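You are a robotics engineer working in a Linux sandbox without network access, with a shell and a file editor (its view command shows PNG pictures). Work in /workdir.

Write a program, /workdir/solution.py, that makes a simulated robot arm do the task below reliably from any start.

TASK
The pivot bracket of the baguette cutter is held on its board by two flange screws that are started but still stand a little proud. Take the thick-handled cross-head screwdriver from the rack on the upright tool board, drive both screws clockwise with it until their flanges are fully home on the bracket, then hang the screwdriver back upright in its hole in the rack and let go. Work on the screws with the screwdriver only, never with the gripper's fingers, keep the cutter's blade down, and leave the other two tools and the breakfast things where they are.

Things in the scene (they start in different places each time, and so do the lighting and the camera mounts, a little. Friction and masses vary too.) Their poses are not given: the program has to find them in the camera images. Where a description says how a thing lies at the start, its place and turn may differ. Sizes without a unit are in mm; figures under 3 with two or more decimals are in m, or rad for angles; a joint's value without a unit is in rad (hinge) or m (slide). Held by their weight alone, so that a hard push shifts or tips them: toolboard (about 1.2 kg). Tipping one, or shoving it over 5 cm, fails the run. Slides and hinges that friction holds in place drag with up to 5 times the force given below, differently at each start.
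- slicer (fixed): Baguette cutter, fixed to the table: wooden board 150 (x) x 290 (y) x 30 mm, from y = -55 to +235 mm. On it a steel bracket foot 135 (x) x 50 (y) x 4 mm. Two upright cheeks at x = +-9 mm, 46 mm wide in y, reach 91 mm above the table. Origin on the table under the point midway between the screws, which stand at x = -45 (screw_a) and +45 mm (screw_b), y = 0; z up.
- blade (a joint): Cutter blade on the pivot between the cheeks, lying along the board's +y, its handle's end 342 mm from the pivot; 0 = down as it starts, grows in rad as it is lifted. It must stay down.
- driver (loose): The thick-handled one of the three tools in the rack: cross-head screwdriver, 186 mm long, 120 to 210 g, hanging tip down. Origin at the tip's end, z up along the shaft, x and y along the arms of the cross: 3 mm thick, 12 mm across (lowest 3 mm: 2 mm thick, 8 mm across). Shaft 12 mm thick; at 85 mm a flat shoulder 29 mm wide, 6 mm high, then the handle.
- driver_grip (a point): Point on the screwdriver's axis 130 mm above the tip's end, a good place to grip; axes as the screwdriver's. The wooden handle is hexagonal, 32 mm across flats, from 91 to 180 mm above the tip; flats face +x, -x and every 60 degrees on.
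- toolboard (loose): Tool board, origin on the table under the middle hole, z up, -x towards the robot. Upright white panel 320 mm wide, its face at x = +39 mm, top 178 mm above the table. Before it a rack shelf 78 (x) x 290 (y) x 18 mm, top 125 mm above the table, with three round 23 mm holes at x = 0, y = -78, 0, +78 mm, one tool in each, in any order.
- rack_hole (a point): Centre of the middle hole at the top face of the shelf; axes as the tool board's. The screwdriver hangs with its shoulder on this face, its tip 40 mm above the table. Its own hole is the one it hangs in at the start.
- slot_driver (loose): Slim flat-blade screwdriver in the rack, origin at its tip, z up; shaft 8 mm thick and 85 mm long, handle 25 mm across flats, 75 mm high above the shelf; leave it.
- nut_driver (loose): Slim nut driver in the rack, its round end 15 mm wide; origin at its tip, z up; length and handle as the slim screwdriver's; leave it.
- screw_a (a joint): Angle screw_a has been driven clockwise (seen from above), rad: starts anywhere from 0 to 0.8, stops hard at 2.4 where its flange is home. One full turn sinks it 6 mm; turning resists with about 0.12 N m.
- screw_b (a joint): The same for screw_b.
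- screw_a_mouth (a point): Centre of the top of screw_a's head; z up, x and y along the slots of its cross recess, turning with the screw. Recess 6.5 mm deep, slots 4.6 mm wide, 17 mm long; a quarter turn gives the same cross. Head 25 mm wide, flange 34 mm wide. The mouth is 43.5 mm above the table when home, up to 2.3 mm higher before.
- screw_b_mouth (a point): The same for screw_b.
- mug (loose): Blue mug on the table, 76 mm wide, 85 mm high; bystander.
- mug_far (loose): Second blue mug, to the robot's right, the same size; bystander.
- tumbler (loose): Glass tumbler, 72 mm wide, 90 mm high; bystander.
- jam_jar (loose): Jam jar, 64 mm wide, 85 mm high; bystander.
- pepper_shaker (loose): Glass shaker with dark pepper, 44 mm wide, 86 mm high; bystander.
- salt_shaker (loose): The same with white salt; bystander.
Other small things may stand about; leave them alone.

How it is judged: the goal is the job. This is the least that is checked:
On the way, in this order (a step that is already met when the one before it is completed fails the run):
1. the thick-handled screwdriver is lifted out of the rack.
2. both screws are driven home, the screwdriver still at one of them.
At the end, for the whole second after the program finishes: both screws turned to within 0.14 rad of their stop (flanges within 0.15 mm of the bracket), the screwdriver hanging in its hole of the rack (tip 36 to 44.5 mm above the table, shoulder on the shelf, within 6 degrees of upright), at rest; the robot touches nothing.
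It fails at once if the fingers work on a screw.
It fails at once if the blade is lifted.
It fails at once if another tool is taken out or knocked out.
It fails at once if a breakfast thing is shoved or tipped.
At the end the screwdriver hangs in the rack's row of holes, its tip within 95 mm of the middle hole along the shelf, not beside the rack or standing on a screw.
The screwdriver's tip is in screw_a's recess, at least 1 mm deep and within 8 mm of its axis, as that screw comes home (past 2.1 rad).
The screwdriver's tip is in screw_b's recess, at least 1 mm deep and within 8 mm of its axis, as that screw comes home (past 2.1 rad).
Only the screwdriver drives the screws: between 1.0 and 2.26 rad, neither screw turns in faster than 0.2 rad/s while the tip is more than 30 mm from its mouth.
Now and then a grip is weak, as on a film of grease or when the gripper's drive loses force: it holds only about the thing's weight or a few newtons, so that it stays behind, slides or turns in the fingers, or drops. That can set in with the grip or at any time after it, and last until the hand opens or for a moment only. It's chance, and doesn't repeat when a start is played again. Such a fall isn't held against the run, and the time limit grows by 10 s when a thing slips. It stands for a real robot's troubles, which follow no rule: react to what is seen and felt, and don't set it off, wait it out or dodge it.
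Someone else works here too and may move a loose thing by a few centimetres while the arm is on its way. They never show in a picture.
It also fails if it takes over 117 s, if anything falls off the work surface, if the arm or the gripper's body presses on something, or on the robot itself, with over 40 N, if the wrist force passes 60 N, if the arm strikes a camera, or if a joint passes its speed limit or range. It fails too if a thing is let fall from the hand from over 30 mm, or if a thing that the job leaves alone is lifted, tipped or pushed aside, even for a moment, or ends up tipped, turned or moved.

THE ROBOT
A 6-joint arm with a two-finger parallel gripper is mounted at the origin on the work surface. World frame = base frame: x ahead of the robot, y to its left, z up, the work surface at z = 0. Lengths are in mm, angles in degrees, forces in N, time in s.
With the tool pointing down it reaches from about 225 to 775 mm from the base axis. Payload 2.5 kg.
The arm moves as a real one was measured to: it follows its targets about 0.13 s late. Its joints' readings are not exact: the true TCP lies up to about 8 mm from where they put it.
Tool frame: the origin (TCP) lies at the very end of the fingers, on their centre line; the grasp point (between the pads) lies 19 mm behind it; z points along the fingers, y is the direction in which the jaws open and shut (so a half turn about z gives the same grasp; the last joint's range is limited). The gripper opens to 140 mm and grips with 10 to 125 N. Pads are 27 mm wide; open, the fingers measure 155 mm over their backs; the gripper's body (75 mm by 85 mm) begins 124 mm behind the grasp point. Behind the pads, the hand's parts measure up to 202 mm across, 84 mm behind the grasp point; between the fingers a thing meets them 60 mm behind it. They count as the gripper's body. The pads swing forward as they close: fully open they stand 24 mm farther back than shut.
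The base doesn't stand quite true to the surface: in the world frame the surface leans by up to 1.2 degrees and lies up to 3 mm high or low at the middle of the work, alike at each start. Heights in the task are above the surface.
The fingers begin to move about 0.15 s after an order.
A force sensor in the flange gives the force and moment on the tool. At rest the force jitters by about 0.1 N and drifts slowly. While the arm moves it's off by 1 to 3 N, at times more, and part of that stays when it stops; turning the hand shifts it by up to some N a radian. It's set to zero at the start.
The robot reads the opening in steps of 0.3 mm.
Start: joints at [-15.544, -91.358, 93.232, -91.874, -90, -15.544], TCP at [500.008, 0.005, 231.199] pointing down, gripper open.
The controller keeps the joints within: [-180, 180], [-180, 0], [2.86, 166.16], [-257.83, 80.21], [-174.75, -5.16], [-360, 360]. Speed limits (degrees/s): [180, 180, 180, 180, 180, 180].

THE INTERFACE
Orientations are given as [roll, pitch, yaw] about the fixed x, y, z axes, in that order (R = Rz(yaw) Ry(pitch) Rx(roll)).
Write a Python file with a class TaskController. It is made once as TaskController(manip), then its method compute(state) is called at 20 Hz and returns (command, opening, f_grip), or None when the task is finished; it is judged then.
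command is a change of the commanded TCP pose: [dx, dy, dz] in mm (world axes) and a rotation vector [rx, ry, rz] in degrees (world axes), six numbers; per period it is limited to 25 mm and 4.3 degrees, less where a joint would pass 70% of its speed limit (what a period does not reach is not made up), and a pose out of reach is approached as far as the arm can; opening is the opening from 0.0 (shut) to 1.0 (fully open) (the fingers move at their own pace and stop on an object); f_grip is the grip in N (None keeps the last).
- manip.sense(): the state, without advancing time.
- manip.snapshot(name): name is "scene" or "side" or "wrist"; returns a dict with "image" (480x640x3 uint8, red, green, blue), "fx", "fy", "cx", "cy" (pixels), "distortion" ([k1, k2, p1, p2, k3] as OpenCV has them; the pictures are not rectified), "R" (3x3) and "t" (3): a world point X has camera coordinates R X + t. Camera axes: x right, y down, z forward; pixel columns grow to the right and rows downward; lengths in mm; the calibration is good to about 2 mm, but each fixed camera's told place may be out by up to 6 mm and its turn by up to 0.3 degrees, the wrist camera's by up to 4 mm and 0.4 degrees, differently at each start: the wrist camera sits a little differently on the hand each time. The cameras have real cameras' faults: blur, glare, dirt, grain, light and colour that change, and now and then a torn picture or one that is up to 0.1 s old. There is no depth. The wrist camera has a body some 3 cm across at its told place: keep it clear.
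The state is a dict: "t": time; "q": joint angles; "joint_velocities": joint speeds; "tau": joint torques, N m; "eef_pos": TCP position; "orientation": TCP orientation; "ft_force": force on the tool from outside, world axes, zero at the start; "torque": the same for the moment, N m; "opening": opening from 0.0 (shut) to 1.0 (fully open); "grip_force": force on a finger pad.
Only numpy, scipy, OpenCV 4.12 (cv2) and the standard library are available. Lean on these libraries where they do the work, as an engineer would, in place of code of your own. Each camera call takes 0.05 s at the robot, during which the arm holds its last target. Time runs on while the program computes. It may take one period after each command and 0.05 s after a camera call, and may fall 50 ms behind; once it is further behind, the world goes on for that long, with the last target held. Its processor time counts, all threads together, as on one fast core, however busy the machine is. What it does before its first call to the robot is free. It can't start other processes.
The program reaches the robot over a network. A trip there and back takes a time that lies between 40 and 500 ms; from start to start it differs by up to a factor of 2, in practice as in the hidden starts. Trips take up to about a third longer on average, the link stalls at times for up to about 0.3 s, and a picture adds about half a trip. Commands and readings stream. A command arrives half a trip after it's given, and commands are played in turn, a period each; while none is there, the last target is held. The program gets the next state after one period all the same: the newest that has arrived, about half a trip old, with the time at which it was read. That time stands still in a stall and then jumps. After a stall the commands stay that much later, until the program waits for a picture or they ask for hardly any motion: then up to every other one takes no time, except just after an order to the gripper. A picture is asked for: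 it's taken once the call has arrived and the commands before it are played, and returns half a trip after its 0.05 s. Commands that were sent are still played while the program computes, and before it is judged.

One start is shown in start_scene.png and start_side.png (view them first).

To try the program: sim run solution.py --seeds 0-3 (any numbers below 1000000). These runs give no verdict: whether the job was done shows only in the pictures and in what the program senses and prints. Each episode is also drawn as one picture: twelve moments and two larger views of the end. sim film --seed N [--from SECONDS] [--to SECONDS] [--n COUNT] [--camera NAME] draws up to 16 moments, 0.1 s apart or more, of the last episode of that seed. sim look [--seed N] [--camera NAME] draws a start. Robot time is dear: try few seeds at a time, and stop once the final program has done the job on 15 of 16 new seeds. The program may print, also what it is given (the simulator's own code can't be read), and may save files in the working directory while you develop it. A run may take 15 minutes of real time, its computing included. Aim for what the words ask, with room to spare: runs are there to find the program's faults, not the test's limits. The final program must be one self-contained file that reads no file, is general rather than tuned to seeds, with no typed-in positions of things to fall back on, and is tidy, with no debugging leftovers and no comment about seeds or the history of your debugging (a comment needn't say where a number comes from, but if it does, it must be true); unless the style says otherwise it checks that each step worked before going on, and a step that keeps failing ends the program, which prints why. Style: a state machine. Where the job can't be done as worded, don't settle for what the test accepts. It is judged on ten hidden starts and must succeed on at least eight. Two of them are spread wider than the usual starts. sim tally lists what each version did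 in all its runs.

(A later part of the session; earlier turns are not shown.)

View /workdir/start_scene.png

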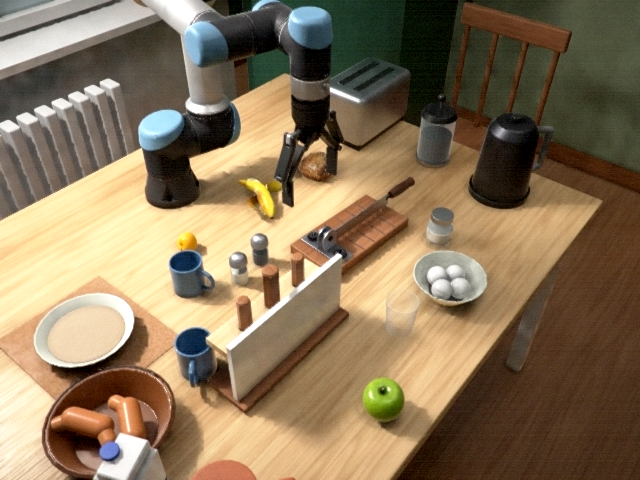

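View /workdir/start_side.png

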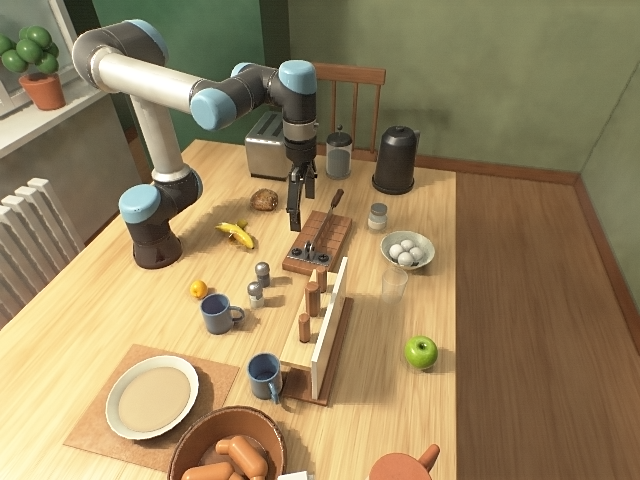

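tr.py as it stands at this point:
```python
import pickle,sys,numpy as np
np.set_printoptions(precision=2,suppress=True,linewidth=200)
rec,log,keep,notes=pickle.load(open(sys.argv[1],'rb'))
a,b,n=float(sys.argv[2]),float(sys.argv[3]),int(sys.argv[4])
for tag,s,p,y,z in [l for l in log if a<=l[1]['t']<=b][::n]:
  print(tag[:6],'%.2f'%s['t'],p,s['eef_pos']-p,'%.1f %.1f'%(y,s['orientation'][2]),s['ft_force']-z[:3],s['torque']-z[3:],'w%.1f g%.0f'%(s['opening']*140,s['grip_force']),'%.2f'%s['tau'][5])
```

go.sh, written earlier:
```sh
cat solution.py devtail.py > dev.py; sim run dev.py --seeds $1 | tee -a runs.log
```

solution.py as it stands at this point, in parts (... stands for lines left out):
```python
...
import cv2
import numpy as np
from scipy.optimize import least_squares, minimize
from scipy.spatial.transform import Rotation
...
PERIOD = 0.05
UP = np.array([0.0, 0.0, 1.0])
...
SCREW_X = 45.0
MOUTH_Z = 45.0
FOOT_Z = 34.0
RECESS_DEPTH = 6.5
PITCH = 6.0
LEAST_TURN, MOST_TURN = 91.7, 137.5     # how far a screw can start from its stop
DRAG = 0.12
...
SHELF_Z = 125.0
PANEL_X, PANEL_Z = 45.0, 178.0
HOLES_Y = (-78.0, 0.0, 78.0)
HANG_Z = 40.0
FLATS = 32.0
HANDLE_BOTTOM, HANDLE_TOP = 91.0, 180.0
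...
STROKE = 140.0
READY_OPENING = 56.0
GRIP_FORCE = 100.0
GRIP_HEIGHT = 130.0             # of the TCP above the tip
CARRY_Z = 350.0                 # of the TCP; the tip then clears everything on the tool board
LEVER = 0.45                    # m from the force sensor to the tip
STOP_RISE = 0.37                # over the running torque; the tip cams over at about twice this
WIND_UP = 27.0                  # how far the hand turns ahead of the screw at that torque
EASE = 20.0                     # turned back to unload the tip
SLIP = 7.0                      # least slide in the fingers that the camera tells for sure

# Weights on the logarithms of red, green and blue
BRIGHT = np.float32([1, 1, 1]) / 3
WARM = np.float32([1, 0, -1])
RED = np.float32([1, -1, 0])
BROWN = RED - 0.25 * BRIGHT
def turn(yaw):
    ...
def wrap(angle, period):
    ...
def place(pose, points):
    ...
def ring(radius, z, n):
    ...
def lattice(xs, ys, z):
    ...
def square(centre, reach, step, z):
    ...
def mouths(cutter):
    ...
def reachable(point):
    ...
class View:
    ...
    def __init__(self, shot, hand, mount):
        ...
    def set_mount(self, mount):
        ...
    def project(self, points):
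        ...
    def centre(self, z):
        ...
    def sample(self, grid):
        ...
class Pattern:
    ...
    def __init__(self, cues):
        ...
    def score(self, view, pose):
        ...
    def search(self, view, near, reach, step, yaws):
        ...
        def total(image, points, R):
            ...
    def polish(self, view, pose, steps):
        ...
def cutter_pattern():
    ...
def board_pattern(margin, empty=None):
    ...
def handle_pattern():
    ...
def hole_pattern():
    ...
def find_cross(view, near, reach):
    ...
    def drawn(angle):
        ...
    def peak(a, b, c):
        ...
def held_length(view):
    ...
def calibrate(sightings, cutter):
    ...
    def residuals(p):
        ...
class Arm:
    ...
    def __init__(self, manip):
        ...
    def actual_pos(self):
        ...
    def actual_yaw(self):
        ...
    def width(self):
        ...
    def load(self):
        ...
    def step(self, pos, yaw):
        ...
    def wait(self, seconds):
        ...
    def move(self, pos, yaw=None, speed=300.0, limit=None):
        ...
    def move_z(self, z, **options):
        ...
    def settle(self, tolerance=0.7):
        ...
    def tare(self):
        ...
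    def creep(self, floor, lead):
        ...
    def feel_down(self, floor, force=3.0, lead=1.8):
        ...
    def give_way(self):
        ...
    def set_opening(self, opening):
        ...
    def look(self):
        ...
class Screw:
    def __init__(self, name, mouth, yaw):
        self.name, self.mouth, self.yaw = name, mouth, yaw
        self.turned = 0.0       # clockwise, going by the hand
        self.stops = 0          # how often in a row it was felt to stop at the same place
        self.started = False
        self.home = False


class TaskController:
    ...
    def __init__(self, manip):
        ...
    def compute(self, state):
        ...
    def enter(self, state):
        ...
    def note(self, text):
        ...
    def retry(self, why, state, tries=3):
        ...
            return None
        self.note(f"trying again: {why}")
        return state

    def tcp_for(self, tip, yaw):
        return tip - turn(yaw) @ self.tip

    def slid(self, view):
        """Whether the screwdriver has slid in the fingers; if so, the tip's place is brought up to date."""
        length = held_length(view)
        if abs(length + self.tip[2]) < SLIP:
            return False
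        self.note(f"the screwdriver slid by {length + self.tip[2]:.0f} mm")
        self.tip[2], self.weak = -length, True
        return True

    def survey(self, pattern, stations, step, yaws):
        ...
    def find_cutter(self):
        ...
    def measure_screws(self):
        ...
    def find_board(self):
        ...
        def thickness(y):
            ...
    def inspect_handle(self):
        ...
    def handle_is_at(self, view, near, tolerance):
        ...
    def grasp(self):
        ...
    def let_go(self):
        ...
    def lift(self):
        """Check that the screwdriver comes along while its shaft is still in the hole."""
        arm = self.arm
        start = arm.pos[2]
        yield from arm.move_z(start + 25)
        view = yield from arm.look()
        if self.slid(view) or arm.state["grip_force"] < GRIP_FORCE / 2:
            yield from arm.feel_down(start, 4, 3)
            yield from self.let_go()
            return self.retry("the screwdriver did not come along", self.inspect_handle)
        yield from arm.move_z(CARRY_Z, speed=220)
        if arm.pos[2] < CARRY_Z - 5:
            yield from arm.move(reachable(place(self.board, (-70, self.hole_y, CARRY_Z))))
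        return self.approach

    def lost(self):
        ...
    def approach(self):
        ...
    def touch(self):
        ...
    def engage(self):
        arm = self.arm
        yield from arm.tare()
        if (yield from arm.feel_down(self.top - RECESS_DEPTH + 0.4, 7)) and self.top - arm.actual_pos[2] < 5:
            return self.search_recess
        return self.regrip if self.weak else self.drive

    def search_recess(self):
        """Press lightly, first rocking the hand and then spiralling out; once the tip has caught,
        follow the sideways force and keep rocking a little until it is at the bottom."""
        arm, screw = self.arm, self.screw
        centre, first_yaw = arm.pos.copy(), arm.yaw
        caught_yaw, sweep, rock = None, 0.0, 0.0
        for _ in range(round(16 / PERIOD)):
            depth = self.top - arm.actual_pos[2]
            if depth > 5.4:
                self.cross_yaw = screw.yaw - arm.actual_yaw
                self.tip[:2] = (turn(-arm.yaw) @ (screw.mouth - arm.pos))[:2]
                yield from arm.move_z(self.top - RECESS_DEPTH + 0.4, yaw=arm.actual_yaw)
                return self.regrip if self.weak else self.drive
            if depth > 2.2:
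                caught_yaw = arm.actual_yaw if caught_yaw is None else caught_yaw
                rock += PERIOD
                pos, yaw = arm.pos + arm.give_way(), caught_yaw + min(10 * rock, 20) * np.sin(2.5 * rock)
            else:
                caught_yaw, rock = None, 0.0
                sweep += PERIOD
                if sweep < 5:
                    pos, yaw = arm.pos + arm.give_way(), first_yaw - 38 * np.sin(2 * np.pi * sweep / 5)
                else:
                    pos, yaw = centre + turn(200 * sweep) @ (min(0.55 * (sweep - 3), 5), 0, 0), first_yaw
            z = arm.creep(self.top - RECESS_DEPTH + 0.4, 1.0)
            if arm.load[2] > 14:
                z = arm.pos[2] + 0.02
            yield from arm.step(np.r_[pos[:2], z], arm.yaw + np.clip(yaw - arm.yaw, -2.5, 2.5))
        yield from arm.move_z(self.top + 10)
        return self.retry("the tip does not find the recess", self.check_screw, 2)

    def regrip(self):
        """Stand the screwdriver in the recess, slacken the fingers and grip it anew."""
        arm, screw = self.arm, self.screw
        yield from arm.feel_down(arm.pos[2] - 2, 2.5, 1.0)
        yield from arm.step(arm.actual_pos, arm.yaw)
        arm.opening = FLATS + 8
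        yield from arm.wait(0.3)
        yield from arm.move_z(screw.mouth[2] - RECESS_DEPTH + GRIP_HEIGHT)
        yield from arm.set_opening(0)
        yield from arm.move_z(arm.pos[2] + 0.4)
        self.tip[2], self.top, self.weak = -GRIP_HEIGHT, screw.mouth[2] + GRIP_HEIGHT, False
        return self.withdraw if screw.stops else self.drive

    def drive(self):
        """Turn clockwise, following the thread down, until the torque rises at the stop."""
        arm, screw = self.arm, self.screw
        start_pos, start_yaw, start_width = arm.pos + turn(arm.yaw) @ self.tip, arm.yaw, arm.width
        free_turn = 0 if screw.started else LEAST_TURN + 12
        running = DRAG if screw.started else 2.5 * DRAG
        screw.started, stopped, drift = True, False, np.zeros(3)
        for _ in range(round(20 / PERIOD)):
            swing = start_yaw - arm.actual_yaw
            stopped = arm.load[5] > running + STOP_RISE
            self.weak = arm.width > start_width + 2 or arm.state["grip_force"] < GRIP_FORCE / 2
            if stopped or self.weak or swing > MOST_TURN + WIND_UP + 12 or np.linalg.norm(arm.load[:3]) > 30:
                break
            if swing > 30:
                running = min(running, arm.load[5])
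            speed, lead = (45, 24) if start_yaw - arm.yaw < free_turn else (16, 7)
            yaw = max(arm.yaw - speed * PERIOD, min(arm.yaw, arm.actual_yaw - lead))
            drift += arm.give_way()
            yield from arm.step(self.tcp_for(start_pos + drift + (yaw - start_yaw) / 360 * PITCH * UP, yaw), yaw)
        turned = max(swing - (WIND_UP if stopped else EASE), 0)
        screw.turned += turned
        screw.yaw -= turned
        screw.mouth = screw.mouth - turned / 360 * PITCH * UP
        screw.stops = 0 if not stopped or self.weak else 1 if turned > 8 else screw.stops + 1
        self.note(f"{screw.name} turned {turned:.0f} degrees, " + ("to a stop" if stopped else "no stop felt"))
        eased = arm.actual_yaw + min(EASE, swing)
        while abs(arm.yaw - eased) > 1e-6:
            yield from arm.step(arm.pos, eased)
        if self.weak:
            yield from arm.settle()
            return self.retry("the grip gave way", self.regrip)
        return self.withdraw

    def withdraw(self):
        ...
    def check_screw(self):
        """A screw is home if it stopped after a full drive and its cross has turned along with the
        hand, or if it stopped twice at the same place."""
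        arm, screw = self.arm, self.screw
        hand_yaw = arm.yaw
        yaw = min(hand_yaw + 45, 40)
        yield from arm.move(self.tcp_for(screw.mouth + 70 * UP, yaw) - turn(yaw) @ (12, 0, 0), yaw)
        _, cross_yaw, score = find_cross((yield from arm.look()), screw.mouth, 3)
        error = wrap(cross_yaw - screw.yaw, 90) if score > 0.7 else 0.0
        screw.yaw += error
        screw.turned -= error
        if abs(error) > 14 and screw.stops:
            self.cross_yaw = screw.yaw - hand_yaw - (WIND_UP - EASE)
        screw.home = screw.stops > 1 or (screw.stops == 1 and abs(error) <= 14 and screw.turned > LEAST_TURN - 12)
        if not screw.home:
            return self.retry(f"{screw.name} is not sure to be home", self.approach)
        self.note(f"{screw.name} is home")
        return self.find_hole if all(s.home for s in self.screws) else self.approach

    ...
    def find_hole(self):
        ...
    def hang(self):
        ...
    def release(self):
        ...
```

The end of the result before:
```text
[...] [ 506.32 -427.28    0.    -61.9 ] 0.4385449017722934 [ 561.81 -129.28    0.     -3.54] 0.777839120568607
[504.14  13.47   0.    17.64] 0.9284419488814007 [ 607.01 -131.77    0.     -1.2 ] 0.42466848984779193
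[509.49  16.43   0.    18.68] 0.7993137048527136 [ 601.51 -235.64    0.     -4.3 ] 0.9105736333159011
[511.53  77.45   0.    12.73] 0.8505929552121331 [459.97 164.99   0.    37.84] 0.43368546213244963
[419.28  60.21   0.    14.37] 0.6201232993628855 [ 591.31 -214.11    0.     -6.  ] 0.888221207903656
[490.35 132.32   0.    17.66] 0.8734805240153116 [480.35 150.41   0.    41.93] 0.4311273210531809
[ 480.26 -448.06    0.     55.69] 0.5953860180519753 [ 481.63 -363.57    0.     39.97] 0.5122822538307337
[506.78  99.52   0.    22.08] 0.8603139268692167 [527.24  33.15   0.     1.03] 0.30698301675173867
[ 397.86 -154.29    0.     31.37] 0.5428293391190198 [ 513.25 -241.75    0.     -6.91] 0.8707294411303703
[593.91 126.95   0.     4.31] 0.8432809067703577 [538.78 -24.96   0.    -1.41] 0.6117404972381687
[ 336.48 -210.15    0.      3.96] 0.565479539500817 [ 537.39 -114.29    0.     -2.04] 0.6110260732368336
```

```bash
cd /workdir; python3 - <<'E'
s=open('solution.py').read()
s=s.replace('''            yield from arm.feel_down(start, 4, 3)
''','''            hanging = start - self.tip[2] - GRIP_HEIGHT
            yield from arm.move_z(min(arm.pos[2], hanging + 5))
            yield from arm.feel_down(hanging - 6)
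''').replace("SLIP = 7.0 ","SLIP = 8.0 ")
open('solution.py','w').write(s)
E
bash go.sh 10-17 | grep -v -E "printed|drawn"
```

```text
seed 10: ran (62.87 s, 0.05 s of it while the program computed)
  peaks (forces smoothed over 0.04 s; joint_speed as a share of its limit): {'wrist_N': 18.14, 'joint_speed': 0.45}
    | find_cutter@0 p0.93 | measure_screws@1 x55/0.89 x83/0.89 x54/0.90 x85/0.85 x53/0.89 x85/0.87 | find_board@8 p0.86 p0.78 | inspect_handle@9 p0.83 | grasp@11 | lift@16 L133 | approach@18 L132 | touch@22 | engage@24 T133.2 | drive@26 M0.0 <<screw_a turned 101 degrees, to a stop>> | withdraw@31 L131 | check_screw@32 x42/0.89 <<screw_a is home>> rel27 pk0.63 | approach@34 L133 | touch@36 | engage@39 T132.7 | drive@42 M0.0 <<screw_b turned 91 degrees, to a stop>> | withdraw@46 L133 | check_screw@46 x82/0.88 <<screw_b is home>> rel76 pk0.62 | find_hole@48 L132 p0.82 p0.80 | hang@51 | release@60 <<done: both screws are home and the screwdriver hangs in the rack>>
    d/s_96076319.pkl [548.22  59.61  -0.52 -21.31] [ 493.83 -206.9    -0.51   -1.03]
seed 11: ran (66.53 s, 0.05 s of it while the program computed)
  peaks (forces smoothed over 0.04 s; joint_speed as a share of its limit): {'wrist_N': 13.61, 'joint_speed': 0.45}
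    | find_cutter@0 p0.92 | measure_screws@1 x11/0.89 x17/0.90 x11/0.90 x18/0.91 x11/0.90 x15/0.81 | find_board@8 p0.94 p0.86 | inspect_handle@10 p0.90 | grasp@11 | lift@16 L130 | approach@18 L130 | touch@22 | engage@25 T128.4 | drive@28 M0.6 <<screw_a turned 128 degrees, to a stop>> | withdraw@34 L130 | check_screw@35 x59/0.86 <<screw_a is home>> rel28 pk0.64 | approach@37 L130 | touch@41 | engage@43 T127.8 | drive@46 M0.0 <<screw_b turned 93 degrees, to a stop>> | withdraw@50 L129 | check_screw@51 x11/0.87 <<screw_b is home>> rel76 pk0.64 | find_hole@52 L127 p0.93 p0.81 | hang@56 | release@63 <<done: both screws are home and the screwdriver hangs in the rack>>
    d/s_74291284.pkl [568.73  66.37   4.26  -2.83] [ 658.77 -212.41   -0.95    0.92]
seed 12: stopped at 117.01 s: out of time (117.01 s, 0.06 s of it while the program computed)
  peaks (forces smoothed over 0.04 s; joint_speed as a share of its limit): {'wrist_N': 19.81, 'joint_speed': 0.47}
    | find_cutter@0 p0.93 | measure_screws@1 x10/0.90 x57/0.86 x11/0.86 x57/0.84 x10/0.87 x57/0.84 | find_board@8 p0.86 p0.78 | inspect_handle@11 p0.90 | grasp@13 | lift@17 L138 <<the screwdriver slid by 8 mm>> <<trying again: the screwdriver did not come along>> | inspect_handle@23 p0.91 | grasp@24 | lift@29 L140 <<the screwdriver slid by 10 mm>> <<trying again: the screwdriver did not come along>> | inspect_handle@35 p0.91 | grasp@36 | lift@41 L138 <<the screwdriver slid by 8 mm>> <<trying again: the screwdriver did not come along>> | inspect_handle@46 p0.91 | grasp@48 | lift@52 L137 | approach@55 L133 | touch@58 | engage@61 T132.8 | search_recess@62 | drive@65 M1.4 <<screw_a turned 101 degrees, to a stop>> | withdraw@70 L132 | check_screw@71 x69/0.88 <<trying again: screw_a is not sure to be home>> | approach@72 L131 | touch@76 | engage@79 T132.6 | drive@81 M0.5 <<screw_a turned 0 degrees, to a stop>> | withdraw@84 L131 | check_screw@85 x69/0.86 <<screw_a is home>> rel27 pk0.63 | approach@86 L131 | touch@89 | engage@92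 T133.2 | drive@94 M0.0 <<screw_b turned 126 degrees, to a stop>> | withdraw@101 L133 | check_screw@102 x19/0.88 <<screw_b is home>> rel77 pk0.62 | find_hole@104 L133 p0.67 p0.90 | hang@107
    d/s_34977350.pkl [528.33 184.49   6.71   5.76] [ 535.91 -124.15    6.33    3.87]
seed 13: ran (66.95 s, 0.06 s of it while the program computed)
  peaks (forces smoothed over 0.04 s; joint_speed as a share of its limit): {'wrist_N': 17.43, 'joint_speed': 0.45}
    | find_cutter@0 p0.89 | measure_screws@1 x5/0.91 x18/0.83 x5/0.88 x17/0.83 x5/0.88 x18/0.81 | find_board@8 p0.86 p0.78 | inspect_handle@10 p0.78 | grasp@11 | lift@16 L133 | approach@18 L132 | touch@22 | engage@24 T134.1 | drive@27 M0.4 <<screw_a turned 122 degrees, to a stop>> | withdraw@33 L130 | check_screw@34 x61/0.83 <<screw_a is home>> rel27 pk0.53 | approach@35 L129 | touch@39 | engage@42 T133.8 | drive@44 M0.6 <<screw_b turned 94 degrees, to a stop>> | withdraw@49 L132 | check_screw@50 x11/0.77 <<screw_b is home>> rel77 pk0.56 | find_hole@51 L133 p0.91 p0.89 | hang@55 | release@63 <<done: both screws are home and the screwdriver hangs in the rack>>
    d/s_31224236.pkl [542.55  80.3    3.86  -1.94] [ 554.6  -216.81    2.88    4.89]
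seed 14: ran (66.92 s, 0.06 s of it while the program computed)
  peaks (forces smoothed over 0.04 s; joint_speed as a share of its limit): {'wrist_N': 15.82, 'joint_speed': 0.45}
    | find_cutter@0 p0.86 | measure_screws@1 x86/0.85 x54/0.82 x87/0.85 x56/0.80 x85/0.86 x55/0.79 | find_board@7 p0.86 p0.79 | inspect_handle@9 p0.77 | grasp@11 | lift@15 L132 | approach@18 L131 | touch@22 | engage@24 T134.8 | drive@26 M0.4 <<screw_a turned 115 degrees, to a stop>> | withdraw@32 L133 | check_screw@33 x57/0.80 <<screw_a is home>> rel29 pk0.63 | approach@34 L133 | touch@37 | engage@40 T135.1 | drive@42 M0.0 <<screw_b turned 133 degrees, to a stop>> | withdraw@49 L133 | check_screw@50 x10/0.79 <<screw_b is home>> rel76 pk0.64 | find_hole@51 L130 p0.80 p0.79 | hang@55 | release@64 <<done: both screws are home and the screwdriver hangs in the rack>>
    d/s_28065980.pkl [468.02 103.71   1.7   -4.82] [ 590.16 -259.6     0.55    3.41]
seed 15: ran (74.73 s, 0.05 s of it while the program computed)
  peaks (forces smoothed over 0.04 s; joint_speed as a share of its limit): {'wrist_N': 19.08, 'joint_speed': 0.45}
    | find_cutter@0 p0.85 | measure_screws@1 x5/0.70 x60/0.81 x5/0.69 x60/0.77 x4/0.86 x59/0.82 | find_board@9 p0.80 p0.71 | inspect_handle@11 p0.89 | grasp@13 | lift@18 L129 | approach@20 L130 | touch@24 | engage@27 T131.5 | drive@30 M1.0 <<screw_a turned 113 degrees, to a stop>> | withdraw@36 L129 | check_screw@37 x71/0.82 <<screw_a is home>> rel27 pk0.59 | approach@39 L130 | touch@42 | engage@45 T131.9 | search_recess@48 | drive@49 M1.0 <<screw_b turned 127 degrees, to a stop>> | withdraw@56 L130 | check_screw@57 x20/0.83 <<screw_b is home>> rel78 pk0.65 | find_hole@58 L130 p0.71 p0.85 | hang@62 | release@71 <<done: both screws are home and the screwdriver hangs in the rack>>
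    d/s_29316969.pkl [497.82 147.71   7.11   7.63] [ 521.55 -176.66    6.17   -4.93]
seed 16: ran (67.9 s, 0.06 s of it while the program computed)
  peaks (forces smoothed over 0.04 s; joint_speed as a share of its limit): {'wrist_N': 15.4, 'joint_speed': 0.45}
    | find_cutter@0 p0.94 | measure_screws@1 x12/0.87 x81/0.87 x14/0.82 x82/0.86 x12/0.87 x83/0.84 | find_board@8 p0.92 p0.85 | inspect_handle@10 p0.87 | grasp@12 | lift@16 L133 | approach@18 L131 | touch@22 | engage@24 T133.2 | drive@27 M0.8 <<screw_a turned 107 degrees, to a stop>> | withdraw@32 L132 | check_screw@33 x83/0.85 <<screw_a is home>> rel28 pk0.55 | approach@34 L132 | touch@37 | engage@40 T134.1 | drive@43 M0.7 <<screw_b turned 133 degrees, to a stop>> | withdraw@50 L130 | check_screw@51 x34/0.85 <<screw_b is home>> rel77 pk0.57 | find_hole@52 L129 p0.86 p0.80 | hang@56 | release@64 <<done: both screws are home and the screwdriver hangs in the rack>>
    d/s_60760390.pkl [582.01 140.51   5.81  20.73] [ 618.31 -120.88    5.55    3.39]
seed 17: ran (63.23 s, 0.05 s of it while the program computed)
  peaks (forces smoothed over 0.04 s; joint_speed as a share of its limit): {'wrist_N': 16.3, 'joint_speed': 0.45}
    | find_cutter@0 p0.90 | measure_screws@1 x5/0.89 x38/0.80 x5/0.88 x39/0.82 x5/0.88 x39/0.81 | find_board@8 p0.91 p0.84 | inspect_handle@9 p0.86 | grasp@11 | lift@15 L128 | approach@17 L130 | touch@21 | engage@23 T132.7 | drive@25 M0.7 <<screw_a turned 124 degrees, to a stop>> | withdraw@32 L130 | check_screw@32 x58/0.87 <<screw_a is home>> rel27 pk0.71 | approach@34 L129 | touch@37 | engage@39 T132.5 | drive@41 M0.4 <<screw_b turned 118 degrees, to a stop>> | withdraw@47 L130 | check_screw@48 x8/0.81 <<screw_b is home>> rel77 pk0.56 | find_hole@49 L130 p0.69 p0.90 | hang@52 | release@60 <<done: both screws are home and the screwdriver hangs in the rack>>
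    d/s_22328535.pkl [536.78 121.78   5.72  -5.29] [ 589.5  -115.93    5.28   -7.59]
8 run
```

```bash
cd /workdir; cat > sh.py <<'E'
from solution import *
import pickle,sys
rec,log,keep,notes=pickle.load(open(sys.argv[1],'rb'))
tags=sys.argv[2].split(',')
ims=[d['image'][190:450,230:470] if len(sys.argv)<4 else cv2.resize(d['image'],(480,360)) for d in rec if d['tag'] in tags]
n=7 if len(sys.argv)<4 else 4
while len(ims)%n: ims.append(ims[0]*0)
cv2.imwrite('m.png',np.vstack([np.hstack(ims[i:i+n]) for i in range(0,len(ims),n)])[...,::-1])
E
python3 sh.py d/s_34977350.pkl lift,approach,withdraw,check_screw; python3 tr.py d/s_34977350.pkl 58 66 3;  python3 tr.py d/s_29316969.pkl 45 51 3
```

View /workdir/m.png

```text
approa 58.04 [488.42 186.95 196.92] [-0.1  -0.01 29.61] 40.1 40.1 [ 0.03 -0.29 -1.44] [ 0.03  0.01 -0.  ] w29.9 g98 0.01
approa 58.24 [488.42 186.95 188.71] [ 0.07  0.01 31.94] 40.1 40.1 [ 0.03 -0.27 -0.41] [ 0.03 -0.01  0.01] w29.9 g98 0.04
touch 58.38 [488.42 186.95 188.71] [ 0.05  0.01 21.48] 40.1 40.1 [ 0.23 -0.51 -0.89] [ 0.03 -0.    0.  ] w29.9 g98 0.03
touch 58.52 [488.42 186.95 188.71] [-0.14 -0.01  7.05] 40.1 40.1 [-0.18 -0.4  -2.4 ] [ 0.   -0.01  0.  ] w29.9 g98 -0.02
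touch 58.67 [488.42 186.95 188.71] [-0.21 -0.02  0.6 ] 40.1 40.1 [ 0.46 -0.71 -2.36] [ 0.03  0.02 -0.01] w29.9 g98 0.01
touch 58.79 [488.42 186.95 188.71] [-0.15 -0.01 -0.07] 40.1 40.1 [ 0.52 -0.25 -2.1 ] [ 0.01  0.   -0.01] w29.9 g98 0.01
touch 58.91 [488.42 186.95 187.63] [-0.12 -0.01  0.93] 40.1 40.1 [-0.08 -0.08 -0.09] [ 0.   -0.01  0.01] w29.9 g98 0.01
touch 59.12 [488.42 186.95 186.74] [-0.11 -0.01  1.8 ] 40.1 40.1 [-0.04  0.03 -0.01] [-0.   -0.01  0.  ] w29.9 g98 0.07
touch 59.28 [488.42 186.95 186.29] [-0.1  -0.01  1.8 ] 40.1 40.1 [-0.03 -0.04  0.39] [0.01 0.   0.  ] w29.9 g98 0.00
touch 59.42 [488.42 186.95 185.39] [-0.11 -0.01  1.76] 40.1 40.1 [-0.14 -0.29  0.44] [ 0.02 -0.    0.01] w29.9 g98 0.02
touch 59.58 [488.42 186.95 184.74] [-0.12 -0.01  1.8 ] 40.1 40.1 [-0.03 -0.37  0.57] [0.03 0.01 0.  ] w29.9 g98 0.04
touch 59.73 [488.42 186.95 184.12] [-0.11 -0.01  1.8 ] 40.1 40.1 [-0.25 -0.39  0.34] [ 0.01 -0.01  0.02] w29.9 g98 0.00
touch 59.88 [488.42 186.95 183.36] [-0.11 -0.01  1.8 ] 40.1 40.1 [ 0.04 -0.08  0.36] [ 0.02  0.   -0.  ] w29.9 g98 -0.07
touch 60.02 [488.42 186.95 182.75] [-0.12 -0.01  1.8 ] 40.1 40.1 [-0.15  0.15  0.43] [ 0.02 -0.   -0.  ] w29.9 g98 0.01
touch 60.17 [488.42 186.95 184.25] [-0.    0.05 -0.09] 40.1 40.1 [-0.66  0.07  5.01] [ 0.14  0.38 -0.  ] w29.9 g98 -0.03
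touch 60.33 [487.91 186.23 185.92] [ 0.68  0.87 -2.06] 40.1 40.1 [-1.91  0.33 11.92] [0.22 0.95 0.01] w29.9 g99 0.01
touch 60.48 [484.06 180.7  185.53] [ 4.66  6.45 -1.83] 40.1 40.1 [-2.93  0.54 15.53] [0.26 1.31 0.02] w29.9 g99 0.03
engage 60.63 [483.55 179.98 185.47] [ 4.81  6.98 -0.9 ] 40.1 40.1 [ 0.06 -0.05  0.03] [ 0.    0.01 -0.  ] w29.9 g98 -0.04
engage 60.74 [483.55 179.98 185.47] [4.39 6.36 0.01] 40.1 40.1 [-0.04  0.9  -0.26] [ 0.06 -0.06  0.01] w29.9 g98 -0.13
engage 60.93 [483.55 179.98 185.47] [ 0.8   1.24 -0.04] 40.1 40.1 [ 0.07  0.08 -0.32] [-0.07  0.04 -0.01] w29.9 g98 0.04
engage 61.08 [483.55 179.98 185.47] [-0.01  0.11 -0.12] 40.1 40.1 [-0.04  0.39  0.09] [-0.01  0.01 -0.  ] w29.9 g98 0.00
engage 61.23 [483.55 179.98 184.75] [-0.11  0.    0.56] 40.1 40.1 [ 0.11 -0.12  0.03] [-0.01 -0.02 -0.  ] w29.9 g98 -0.01
engage 61.34 [483.55 179.98 183.67] [-0.11 -0.01  1.64] 40.1 40.1 [ 0.11 -0.05  0.05] [-0.01 -0.   -0.01] w29.9 g98 0.01
engage 61.53 [483.55 179.98 183.43] [-0.1 -0.   1.8] 40.1 40.1 [ 0.17 -0.05  0.08] [-0.01 -0.01 -0.  ] w29.9 g98 -0.02
engage 61.67 [483.55 179.98 182.64] [-0.11 -0.    1.8 ] 40.1 40.1 [-0.04 -0.19  0.17] [ 0.01 -0.01 -0.  ] w29.9 g98 -0.03
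engage 61.83 [483.55 179.98 182.12] [0.05 0.07 1.8 ] 40.1 40.1 [-0.72 -0.23  6.39] [ 0.13  0.48 -0.  ] w29.9 g98 -0.04
search 61.97 [483.52 179.98 182.08] [0.16 0.1  1.63] 35.3 40.1 [-1.39  0.12  9.01] [0.14 0.71 0.01] w29.9 g99 -0.00
search 62.12 [483.44 179.98 182.1 ] [0.4  0.15 1.25] 28.4 40.1 [-2.03 -0.09 14.05] [0.19 1.1  0.01] w29.9 g99 0.00
search 62.28 [483.31 179.98 182.16] [0.58 0.17 0.96] 21.8 39.7 [-2.12 -0.57 15.5 ] [0.2  1.26 0.03] w29.9 g99 1.52
search 62.41 [483.26 179.98 182.08] [0.76 0.06 1.  ] 15.9 35.7 [-0.47 -0.26 13.28] [-0.15  0.35  0.01] w29.9 g99 0.31
search 62.57 [483.36 179.91 181.48] [ 0.36 -0.29  0.66] 19.1 28.7 [ 2.4  -1.92 -1.14] [-0.91 -1.11  0.01] w29.9 g98 -0.01
search 62.69 [483.45 179.83 181.12] [ 0.12 -0.21  1.  ] 26.6 23.2 [ 1.6  -2.28 -0.29] [-0.89 -0.92  0.03] w29.9 g98 -0.07
search 62.83 [483.52 179.73 181.08] [-0.05 -0.19  1.  ] 34.1 17.6 [ 1.31 -1.76  0.62] [-1.17 -0.7   0.04] w29.9 g98 -0.05
search 63.03 [483.56 179.61 180.71] [ 0.08 -0.16  0.92] 36.3 19.4 [-0.15 -1.85  2.24] [-1.17 -0.64  0.04] w29.9 g98 -0.60
search 63.17 [483.62 179.53 180.32] [ 0.14 -0.05  1.  ] 37.8 25.9 [ 2.56 -2.58  2.38] [-0.81 -0.81 -0.  ] w29.9 g98 -0.16
search 63.32 [483.7  179.47 180.29] [ 0.21 -0.03  1.  ] 38.2 32.4 [ 1.79 -1.45  2.66] [-0.78 -1.09  0.02] w29.9 g98 0.90
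search 63.48 [483.8  179.41 180.13] [ 0.3  -0.08  1.  ] 36.9 35.9 [ 2.3  -2.09  5.75] [-0.74 -1.02 -0.  ] w29.9 g98 0.24
search 63.63 [483.82 179.34 179.71] [ 0.15 -0.14  1.  ] 34.0 37.6 [ 1.26 -2.22  4.53] [-0.93 -0.49  0.  ] w29.9 g98 0.13
search 63.78 [483.84 179.23 179.26] [-0.07 -0.22  0.98] 29.5 38.0 [ 0.95 -2.92  1.1 ] [-1.23 -0.32  0.03] w29.9 g98 0.25
search 63.92 [483.84 179.1  179.01] [-0.02 -0.17  1.  ] 24.2 36.9 [ 0.71 -2.79  0.43] [-1.29 -0.24  0.02] w29.9 g98 0.35
search 64.08 [483.84 178.95 178.67] [ 0.05 -0.15  1.  ] 18.8 33.9 [ 0.59 -2.88  0.74] [-1.47 -0.39  0.04] w29.9 g98 0.28
search 64.20 [483.86 178.79 178.37] [ 0.1  -0.14  0.99] 14.4 30.7 [ 1.7  -3.83  0.53] [-1.68 -0.53  0.04] w29.9 g98 0.30
search 64.37 [483.87 178.6  178.37] [ 0.15 -0.1   0.76] 12.0 25.0 [ 1.   -3.72  3.08] [-1.65 -0.18  0.14] w29.9 g98 0.21
search 64.54 [483.87 178.6  178.37] [ 0.13 -0.18  0.53] 21.0 18.9 [ 0.52 -2.91  4.93] [-1.47  0.15  0.15] w29.9 g98 0.02
drive 64.67 [483.76 178.47 178.3 ] [ 0.18 -0.14  0.34] 18.1 15.2 [-0.93 -2.36  5.49] [-1.33  0.24  0.14] w29.9 g98 -0.19
drive 64.81 [483.6  178.31 178.19] [ 0.32 -0.06  0.36] 11.4 13.0 [-1.28 -2.32  5.03] [-1.16  0.32  0.14] w29.9 g98 -1.92
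drive 64.97 [483.44 178.18 178.07] [0.39 0.04 0.22] 4.6 19.4 [ 0.07 -1.98  0.35] [-0.97 -0.14  0.05] w29.9 g98 2.69
drive 65.14 [483.27 178.09 177.96] [0.45 0.01 0.21] -2.1 17.5 [ 0.03 -1.77  0.69] [-1.   -0.13  0.07] w29.9 g98 0.52
drive 65.25 [483.11 178.02 177.85] [ 0.51 -0.    0.28] -8.9 13.1 [ 0.05 -1.61  0.83] [-0.88 -0.03  0.14] w29.9 g98 0.30
drive 65.42 [482.95 178.   177.74] [ 0.46 -0.04  0.27] -15.6 5.7 [-0.11 -1.9   1.07] [-0.62  0.06  0.14] w29.9 g98 0.14
drive 65.57 [482.79 178.03 177.62] [ 0.43 -0.08  0.27] -22.4 -1.1 [ 0.   -0.57  0.7 ] [-0.43  0.1   0.15] w29.9 g98 0.14
drive 65.72 [482.64 178.1  177.51] [ 0.4  -0.14  0.26] -29.1 -8.2 [-0.02  0.04  1.48] [-0.2   0.08  0.15] w29.9 g98 0.16
drive 65.85 [482.5  178.18 177.4 ] [ 0.4  -0.19  0.28] -35.9 -13.8 [-0.64  0.18  1.36] [-0.06  0.07  0.15] w29.9 g98 0.20
touch 45.02 [540.27 161.91 182.08] [-0.03  0.02  1.8 ] 29.7 29.7 [0.19 0.   2.01] [ 0.06  0.15 -0.01] w29.9 g98 0.02
touch 45.17 [540.27 161.91 184.98] [ 0.11  0.08 -1.3 ] 29.7 29.7 [-0.7   0.02  6.35] [ 0.14  0.49 -0.01] w29.9 g99 0.03
touch 45.33 [541.03 159.01 185.34] [-0.47  3.04 -1.91] 29.7 29.7 [-1.63  0.2  11.94] [ 0.22  0.92 -0.01] w29.9 g99 0.02
touch 45.40 [542.43 153.68 185.02] [-1.79  8.38 -1.65] 29.7 29.7 [-1.53 -0.26 13.68] [0.13 0.87 0.  ] w29.9 g100 0.01
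engage 45.62 [542.43 153.68 185.02] [-2.22  8.23 -0.24] 29.7 29.7 [ 0.5  -0.13 -0.42] [-0.02  0.02 -0.  ] w29.9 g98 -0.02
engage 45.73 [542.43 153.68 185.02] [-2.01  7.54  0.25] 29.7 29.7 [ 0.28  0.38 -0.83] [ 0.06  0.03 -0.01] w29.9 g98 -0.15
engage 45.92 [542.43 153.68 185.02] [-0.42  1.3  -0.07] 29.7 29.7 [ 0.92 -0.67 -0.71] [-0.07 -0.   -0.  ] w29.9 g98 0.11
engage 46.04 [542.43 153.68 185.02] [-0.13  0.18 -0.13] 29.7 29.7 [ 0.26  0.05 -0.57] [-0.04  0.   -0.  ] w29.9 g98 0.03
engage 46.21 [542.43 153.68 184.66] [-0.08  0.01  0.23] 29.7 29.7 [0.14 0.08 0.09] [ 0.01  0.   -0.  ] w29.9 g98 -0.07
engage 46.36 [542.43 153.68 183.58] [-0.08 -0.    1.3 ] 29.7 29.7 [-0.06  0.25 -0.11] [-0. -0.  0.] w29.9 g98 -0.01
engage 46.50 [542.43 153.68 183.09] [-0.08  0.01  1.8 ] 29.7 29.7 [-0.1   0.09 -0.27] [ 0. -0.  0.] w29.9 g98 -0.02
engage 46.58 [542.43 153.68 183.07] [-0.07 -0.    1.8 ] 29.7 29.7 [ 0.02  0.02 -0.29] [-0.01 -0.01  0.  ] w29.9 g98 -0.04
engage 46.81 [542.43 153.68 182.23] [-0.06  0.    1.46] 29.7 29.7 [-0.28 -0.05  1.41] [ 0.03  0.05 -0.  ] w29.9 g98 0.04
engage 46.98 [542.43 153.68 181.36] [0.03 0.   1.8 ] 29.7 29.7 [ 0.53 -0.01  0.13] [ 0.07 -0.37  0.01] w29.9 g98 -0.02
engage 47.11 [542.43 153.68 181.13] [0.06 0.03 1.8 ] 29.7 29.7 [ 0.72 -0.11  0.06] [ 0.08 -0.35 -0.  ] w29.9 g98 0.00
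engage 47.26 [542.43 153.68 180.3 ] [0.07 0.03 1.8 ] 29.7 29.7 [ 0.16  0.06 -0.14] [ 0.09 -0.4   0.02] w29.9 g98 -0.04
engage 47.40 [542.43 153.68 179.61] [0.06 0.03 1.8 ] 29.7 29.7 [0.25 0.01 0.03] [ 0.09 -0.4   0.02] w29.9 g98 -0.00
engage 47.57 [542.43 153.68 179.33] [0.07 0.03 1.8 ] 29.7 29.7 [ 0.15 -0.05  0.06] [ 0.1  -0.39  0.01] w29.9 g98 -0.02
engage 47.65 [542.43 153.68 179.05] [0.08 0.03 1.8 ] 29.7 29.7 [0.55 0.   0.56] [ 0.12 -0.36  0.01] w29.9 g98 -0.05
search 47.83 [542.43 153.68 178.67] [0.28 0.12 1.72] 29.8 29.7 [-0.61  0.46  8.03] [ 0.28  0.15 -0.  ] w29.9 g99 -0.02
search 47.99 [542.45 153.68 178.67] [0.18 0.04 1.06] 30.7 29.7 [1.8  0.43 0.41] [ 0.13 -0.78 -0.01] w29.9 g98 0.04
search 48.12 [542.51 153.68 178.35] [0.14 0.03 1.  ] 32.4 29.7 [1.78 0.2  0.72] [ 0.15 -0.8   0.  ] w29.9 g98 -0.05
search 48.32 [542.58 153.68 177.92] [0.08 0.03 0.87] 34.4 29.9 [1.87 0.36 0.32] [ 0.15 -0.83 -0.01] w29.9 g98 -0.19
search 48.45 [542.65 153.68 177.92] [0.04 0.04 0.78] 36.2 30.6 [1.59 0.23 0.15] [ 0.18 -0.83 -0.02] w29.9 g98 -0.16
search 48.60 [542.67 153.68 177.92] [0.1  0.06 0.54] 34.2 32.3 [1.46 0.17 0.62] [ 0.23 -0.9  -0.01] w29.9 g98 -0.11
drive 48.74 [542.7  153.68 177.88] [0.16 0.09 0.24] 29.5 34.1 [1.86 0.   0.71] [ 0.3  -1.   -0.02] w29.9 g98 -0.01
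drive 48.91 [542.79 153.65 177.77] [0.17 0.13 0.27] 22.7 36.0 [1.64 0.38 0.64] [ 0.32 -1.07 -0.01] w29.9 g98 0.67
drive 49.06 [542.87 153.62 177.65] [0.07 0.15 0.35] 16.0 34.0 [1.24 0.29 0.39] [ 0.3 -0.9 -0. ] w29.9 g98 -0.15
drive 49.15 [542.92 153.6  177.54] [-0.03  0.17  0.42] 9.2 31.6 [ 1.77  0.56 -0.44] [ 0.26 -0.72 -0.01] w29.9 g98 0.61
drive 49.36 [542.98 153.57 177.43] [0.06 0.12 0.41] 2.5 23.4 [ 1.92 -0.04  0.02] [ 0.15 -0.99  0.03] w29.9 g98 0.23
drive 49.52 [543.08 153.55 177.32] [0.15 0.11 0.47] -4.3 16.3 [2.19 0.36 1.27] [ 0.14 -1.17  0.13] w29.9 g98 0.19
drive 49.67 [543.17 153.53 177.2 ] [0.11 0.09 0.5 ] -11.0 9.9 [ 2.11 -0.2   0.81] [ 0.08 -1.1   0.11] w29.9 g98 0.16
drive 49.82 [543.24 153.51 177.09] [0.08 0.05 0.5 ] -17.8 3.2 [ 2.81 -0.63  0.25] [-0.01 -1.02  0.1 ] w29.9 g98 0.21
drive 49.94 [543.31 153.5  176.98] [0.07 0.02 0.51] -24.5 -2.4 [ 2.59 -0.55  1.32] [-0.08 -0.95  0.09] w29.9 g98 0.16
drive 50.12 [543.35 153.48 176.87] [ 0.11 -0.04  0.49] -31.3 -10.7 [ 2.65 -0.93  1.49] [-0.23 -0.82  0.1 ] w29.9 g98 0.15
drive 50.26 [543.38 153.47 176.75] [ 0.12 -0.09  0.49] -38.0 -16.7 [ 1.98 -1.13  1.48] [-0.33 -0.7   0.1 ] w29.9 g98 0.16
drive 50.42 [543.39 153.45 176.64] [ 0.14 -0.14  0.48] -44.8 -23.8 [ 1.93 -2.25  1.38] [-0.49 -0.53  0.09] w29.9 g98 0.17
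drive 50.53 [543.38 153.42 176.53] [ 0.16 -0.15  0.5 ] -51.5 -29.1 [ 2.16 -2.23  1.97] [-0.59 -0.39  0.1 ] w29.9 g98 0.24
drive 50.68 [543.35 153.37 176.42] [ 0.18 -0.15  0.49] -58.3 -35.8 [ 1.71 -2.79  2.58] [-0.71 -0.21  0.1 ] w29.9 g98 0.19
drive 50.88 [543.32 153.31 176.3 ] [ 0.17 -0.16  0.45] -65.0 -44.4 [ 1.95 -3.31  3.1 ] [-0.77 -0.01  0.09] w29.9 g98 0.18
drive 50.98 [543.29 153.26 176.19] [ 0.16 -0.13  0.48] -71.8 -49.3 [ 1.32 -3.3   2.37] [-0.81  0.11  0.09] w29.9 g98 0.13
```

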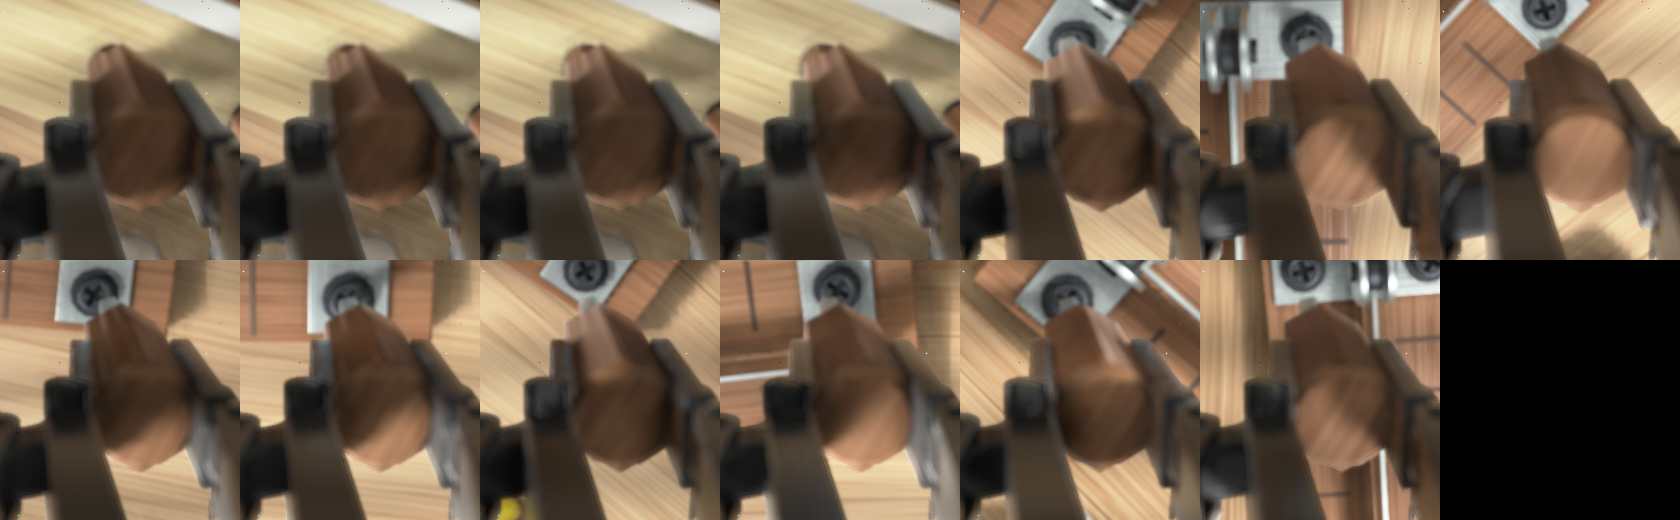

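```bash
cd /workdir; python3 - <<'E'
s=open('solution.py').read()
def rep(a,b):
    global s
    assert s.count(a)==1,a
    s=s.replace(a,b)
rep('def slid(self, view):','def slid(self, view, least=SLIP):')
rep('self.tip[2]) < SLIP:','self.tip[2]) < least:')
rep('''        yield from arm.move_z(start + 25)
        view = yield from arm.look()
        if self.slid(view) or arm''','''        yield from arm.move_z(start + 28)
        view = yield from arm.look()
        # The hole's rim shows right beside the handle here, so only a long slide counts.
        if self.slid(view, 2 * SLIP) or arm''')
rep('''        self.started = False
''','''        self.free_turn = LEAST_TURN + 12        # how far the hand can turn before the stop may come
''')
a=s.index("    def search_recess"); b=s.index("    def regrip")
s=s[:a]+'''    def search_recess(self):
        """Press lightly and follow the sideways force. While that does not get the tip in, sweep the
        hand's yaw and then spiral out; while it is stuck half-way in, rock it."""
        arm, screw = self.arm, self.screw
        centre, first_yaw, floor = arm.pos.copy(), arm.yaw, self.top - RECESS_DEPTH + 0.4
        caught_yaw, sweep, rock = None, -0.8, 0.0
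        screw.free_turn = max(screw.free_turn - 45, 0)
        for _ in range(round(17 / PERIOD)):
            depth = self.top - arm.actual_pos[2]
            if depth > 5.4:
                self.tip[:2] = (turn(-arm.yaw) @ (screw.mouth - arm.pos))[:2]
                yield from arm.move_z(floor)
                return self.regrip if self.weak else self.drive
            pos, yaw = arm.pos + arm.give_way(), first_yaw
            if depth > 2.4 and rock < 5:
                caught_yaw = arm.actual_yaw if caught_yaw is None else caught_yaw
                rock += PERIOD * (arm.load[2] > 4)
                yaw = caught_yaw - min(12 * rock, 22) * np.sin(2.2 * rock)
            else:
                sweep += PERIOD
                if depth < 2.4:
                    caught_yaw, rock = None, 0.0
                if 0 < sweep < 5:
                    yaw = first_yaw - 36 * np.sin(2 * np.pi * sweep / 5)
                elif sweep >= 5:
                    pos = centre + turn(200 * sweep) @ (min(0.5 * (sweep - 1), 5), 0, 0)
            z = arm.pos[2] + 0.02 if arm.load[2] > 14 else arm.creep(floor, 1.1)
            yield from arm.step(np.r_[pos[:2], z], arm.yaw + np.clip(yaw - arm.yaw, -2.5, 2.5))
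        yield from arm.move_z(self.top + 10)
        return self.retry("the tip does not find the recess", self.check_screw, 2)

'''+s[b:]
rep('''        free_turn = 0 if screw.started else LEAST_TURN + 12
        running = DRAG if screw.started else 2.5 * DRAG
        screw.started, stopped, drift = True, False, np.zeros(3)
''','''        running, drift = (2.5 * DRAG if screw.free_turn else DRAG), np.zeros(3)
''')
rep("start_yaw - arm.yaw < free_turn","start_yaw - arm.yaw < screw.free_turn")
rep('''        screw.turned += turned
''','''        screw.free_turn = max(screw.free_turn - swing - EASE, 0)
        screw.turned += turned
''')
rep('''        if abs(error) > 14 and screw.stops:
            self.cross_yaw = screw.yaw - hand_yaw - (WIND_UP - EASE)
        screw.home = screw.stops > 1 or (screw.stops == 1 and abs(error) <= 14 and screw.turned > LEAST_TURN - 12)
''','''        tip_yaw = screw.yaw - hand_yaw - (WIND_UP - EASE)
        if screw.stops and abs(wrap(tip_yaw - self.cross_yaw, 90)) > 12:
            self.cross_yaw = tip_yaw
        full = abs(error) < 30 and LEAST_TURN - 10 < screw.turned < MOST_TURN + 10
        screw.home = screw.stops > 1 or (screw.stops == 1 and full)
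''')
open('solution.py','w').write(s)
E
cat > f1.py <<'E'
    # faults: driver stays behind at first lift; forced standing regrip; wrong cross
    def lift(s):
        if not hasattr(s,'f1'):
            s.f1=1; s.arm.opening=36; yield from s.arm.wait(.5)
        else: s.cross_yaw+=30
        return (yield from super().lift())
    def engage(s):
        if s.screw.name=='screw_b': s.weak=True
        return (yield from super().engage())
E
cat > f2.py <<'E'
    # faults: tip offset 3 mm; stays in screw on withdrawal; board belief shifted
    def lift(s):
        s.tip[:2]=(2.4,-2.0)
        return (yield from super().lift())
    def withdraw(s):
        if not hasattr(s,'f1'):
            s.f1=1; yield from s.arm.wait(.4); s.arm.opening=34; yield from s.arm.wait(.3)
        return (yield from super().withdraw())
    def find_hole(s):
        s.board[:2]+=(25,-25); s.board[3]+=8
        return (yield from super().find_hole())
E
cat > gof.sh <<'E'
cat solution.py devtail.py $1 > fault.py; sim run fault.py --seeds $2 | tee -a runs.log | grep -v -E "printed|drawn"
E
bash gof.sh f1.py 12,18; bash gof.sh f2.py 19,20
```

```text
seed 12: ran (93.59 s, 0.06 s of it while the program computed)
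  peaks (forces smoothed over 0.04 s; joint_speed as a share of its limit): {'wrist_N': 18.52, 'joint_speed': 0.46}
    | find_cutter@0 p0.93 | measure_screws@1 x10/0.90 x57/0.86 x11/0.86 x57/0.84 x10/0.87 x57/0.84 | find_board@8 p0.86 p0.78 | inspect_handle@11 p0.90 | grasp@13 | lift@17 L159 <<the screwdriver slid by 29 mm>> <<trying again: the screwdriver did not come along>> | inspect_handle@22 p0.91 | grasp@23 | lift@27 L138 | approach@30 L132 | touch@34 | engage@36 T132.7 | search_recess@37 | drive@45 M0.4 <<screw_a turned 121 degrees, to a stop>> | withdraw@54 L135 | check_screw@55 x69/0.88 <<screw_a is home>> rel27 pk0.61 | approach@56 L131 | touch@61 | engage@64 T133.0 | regrip@66 | drive@68 M0.3 <<screw_b turned 126 degrees, to a stop>> | withdraw@75 L126 | check_screw@76 x19/0.87 <<screw_b is home>> rel77 pk0.63 | find_hole@78 L125 p0.68 p0.91 | hang@81 | release@90 <<done: both screws are home and the screwdriver hangs in the rack>>
    d/s_34977350.pkl [528.33 184.49   6.71   5.76] [ 536.18 -124.12    6.33    3.9 ]
seed 18: ran (89.45 s, 0.06 s of it while the program computed)
  peaks (forces smoothed over 0.04 s; joint_speed as a share of its limit): {'wrist_N': 15.75, 'joint_speed': 0.45}
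    | find_cutter@0 p0.86 | measure_screws@1 x47/0.87 x17/0.71 x48/0.89 x17/0.93 x48/0.87 x17/0.94 | find_board@8 p0.87 p0.79 | inspect_handle@9 p0.76 | grasp@11 | lift@15 L157 <<the screwdriver slid by 27 mm>> <<trying again: the screwdriver did not come along>> | inspect_handle@20 p0.76 | grasp@21 | lift@25 L157 <<the screwdriver slid by 27 mm>> <<trying again: the screwdriver did not come along>> | inspect_handle@29 p0.74 | grasp@30 | lift@34 L129 | approach@36 L128 | touch@40 | engage@43 T129.7 | search_recess@45 | drive@48 M0.6 <<screw_a turned 83 degrees, to a stop>> | withdraw@53 L127 | check_screw@54 x45/0.87 <<screw_a is home>> rel28 pk0.64 | approach@56 L128 | touch@58 | engage@61 T129.7 | regrip@63 | drive@65 M0.1 <<screw_b turned 0 degrees, no stop felt>> <<trying again: the grip gave way>> | regrip@66 | drive@67 M0.1 <<screw_b turned 110 degrees, to a stop>> | withdraw@73 L126 | check_screw@74 x86/0.93 <<screw_b is home>> rel76 pk0.54 | find_hole@76 L124 p0.85 p0.76 | hang@79 | release@86 <<done: both screws are home and the screwdriver hangs in the rack>>
    d/s_89416530.pkl [500.87  24.98   6.55 -17.88] [ 604.16 -232.93    3.39   -6.07]
2 run
seed 19: ran (90.92 s, 0.05 s of it while the program computed)
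  peaks (forces smoothed over 0.04 s; joint_speed as a share of its limit): {'wrist_N': 16.55, 'joint_speed': 0.45}
    | find_cutter@0 p0.86 | measure_screws@2 x18/0.88 x40/0.89 x20/0.89 x40/0.89 x18/0.91 x40/0.87 | find_board@9 p0.81 p0.75 | inspect_handle@11 p0.78 | grasp@13 | lift@18 L119 | approach@20 L127 | touch@25 | engage@28 T131.9 | search_recess@29 | drive@42 M2.8 <<screw_a turned 120 degrees, to a stop>> | withdraw@50 L140 <<the screwdriver slid by 8 mm>> <<trying again: the screwdriver stayed in the screw>> | regrip@56 | withdraw@59 L121 <<the screwdriver slid by -9 mm>> <<trying again: the screwdriver stayed in the screw>> | regrip@64 <<trying again: the screwdriver left the hand>> | lost@65 | find_board@66 p0.72 p0.66 | inspect_handle@68 p0.27 <<trying again: the thick handle is not in this hole>> | find_board@70 p0.70 p0.85 p0.77 | inspect_handle@74 p0.30 <<trying again: the thick handle is not in this hole>> | find_board@75 p0.73 p0.67 | inspect_handle@77 p0.20 <<trying again: the thick handle is not in this hole>> | find_board@80 p0.70 p0.85 p0.77 | inspect_handle@83 p0.32 <<trying again: the thick handle is not in this hole>> | find_board@85 p0.72 p0.66 | inspect_handle@87 p0.27 <<giving up: the thick handle is not in this hole>>
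    d/s_64258717.pkl [461.5  138.23   3.66  12.2 ] [ 610.32 -282.96   -1.51    4.82]
seed 20: ran (68.95 s, 0.06 s of it while the program computed)
  peaks (forces smoothed over 0.04 s; joint_speed as a share of its limit): {'wrist_N': 14.22, 'joint_speed': 0.58}
    | find_cutter@0 p0.91 | measure_screws@1 x4/0.90 x60/0.94 x5/0.86 x59/0.91 x3/0.88 x60/0.93 | find_board@8 p0.92 p0.85 | inspect_handle@9 p0.87 | grasp@11 | lift@15 L131 | approach@17 L131 | touch@21 | engage@24 T130.5 | search_recess@25 | drive@35 M1.6 <<screw_a turned 107 degrees, to a stop>> | withdraw@42 L142 <<the screwdriver slid by 12 mm>> <<trying again: the screwdriver stayed in the screw>> | regrip@47 <<trying again: the screwdriver left the hand>> | lost@49 | find_board@50 p0.89 p0.82 | inspect_handle@52 p0.28 <<trying again: the thick handle is not in this hole>> | find_board@53 p0.89 p0.81 | inspect_handle@55 p0.34 <<trying again: the thick handle is not in this hole>> | find_board@57 p0.89 p0.81 | inspect_handle@58 p0.31 <<trying again: the thick handle is not in this hole>> | find_board@60 p0.89 p0.81 | inspect_handle@62 p0.29 <<trying again: the thick handle is not in this hole>> | find_board@64 p0.89 p0.81 | inspect_handle@66 p0.35 <<giving up: the thick handle is not in this hole>>
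    d/s_52300271.pkl [552.32 112.7    6.33   1.94] [ 626.22 -202.68    2.75   -1.37]
2 run
```

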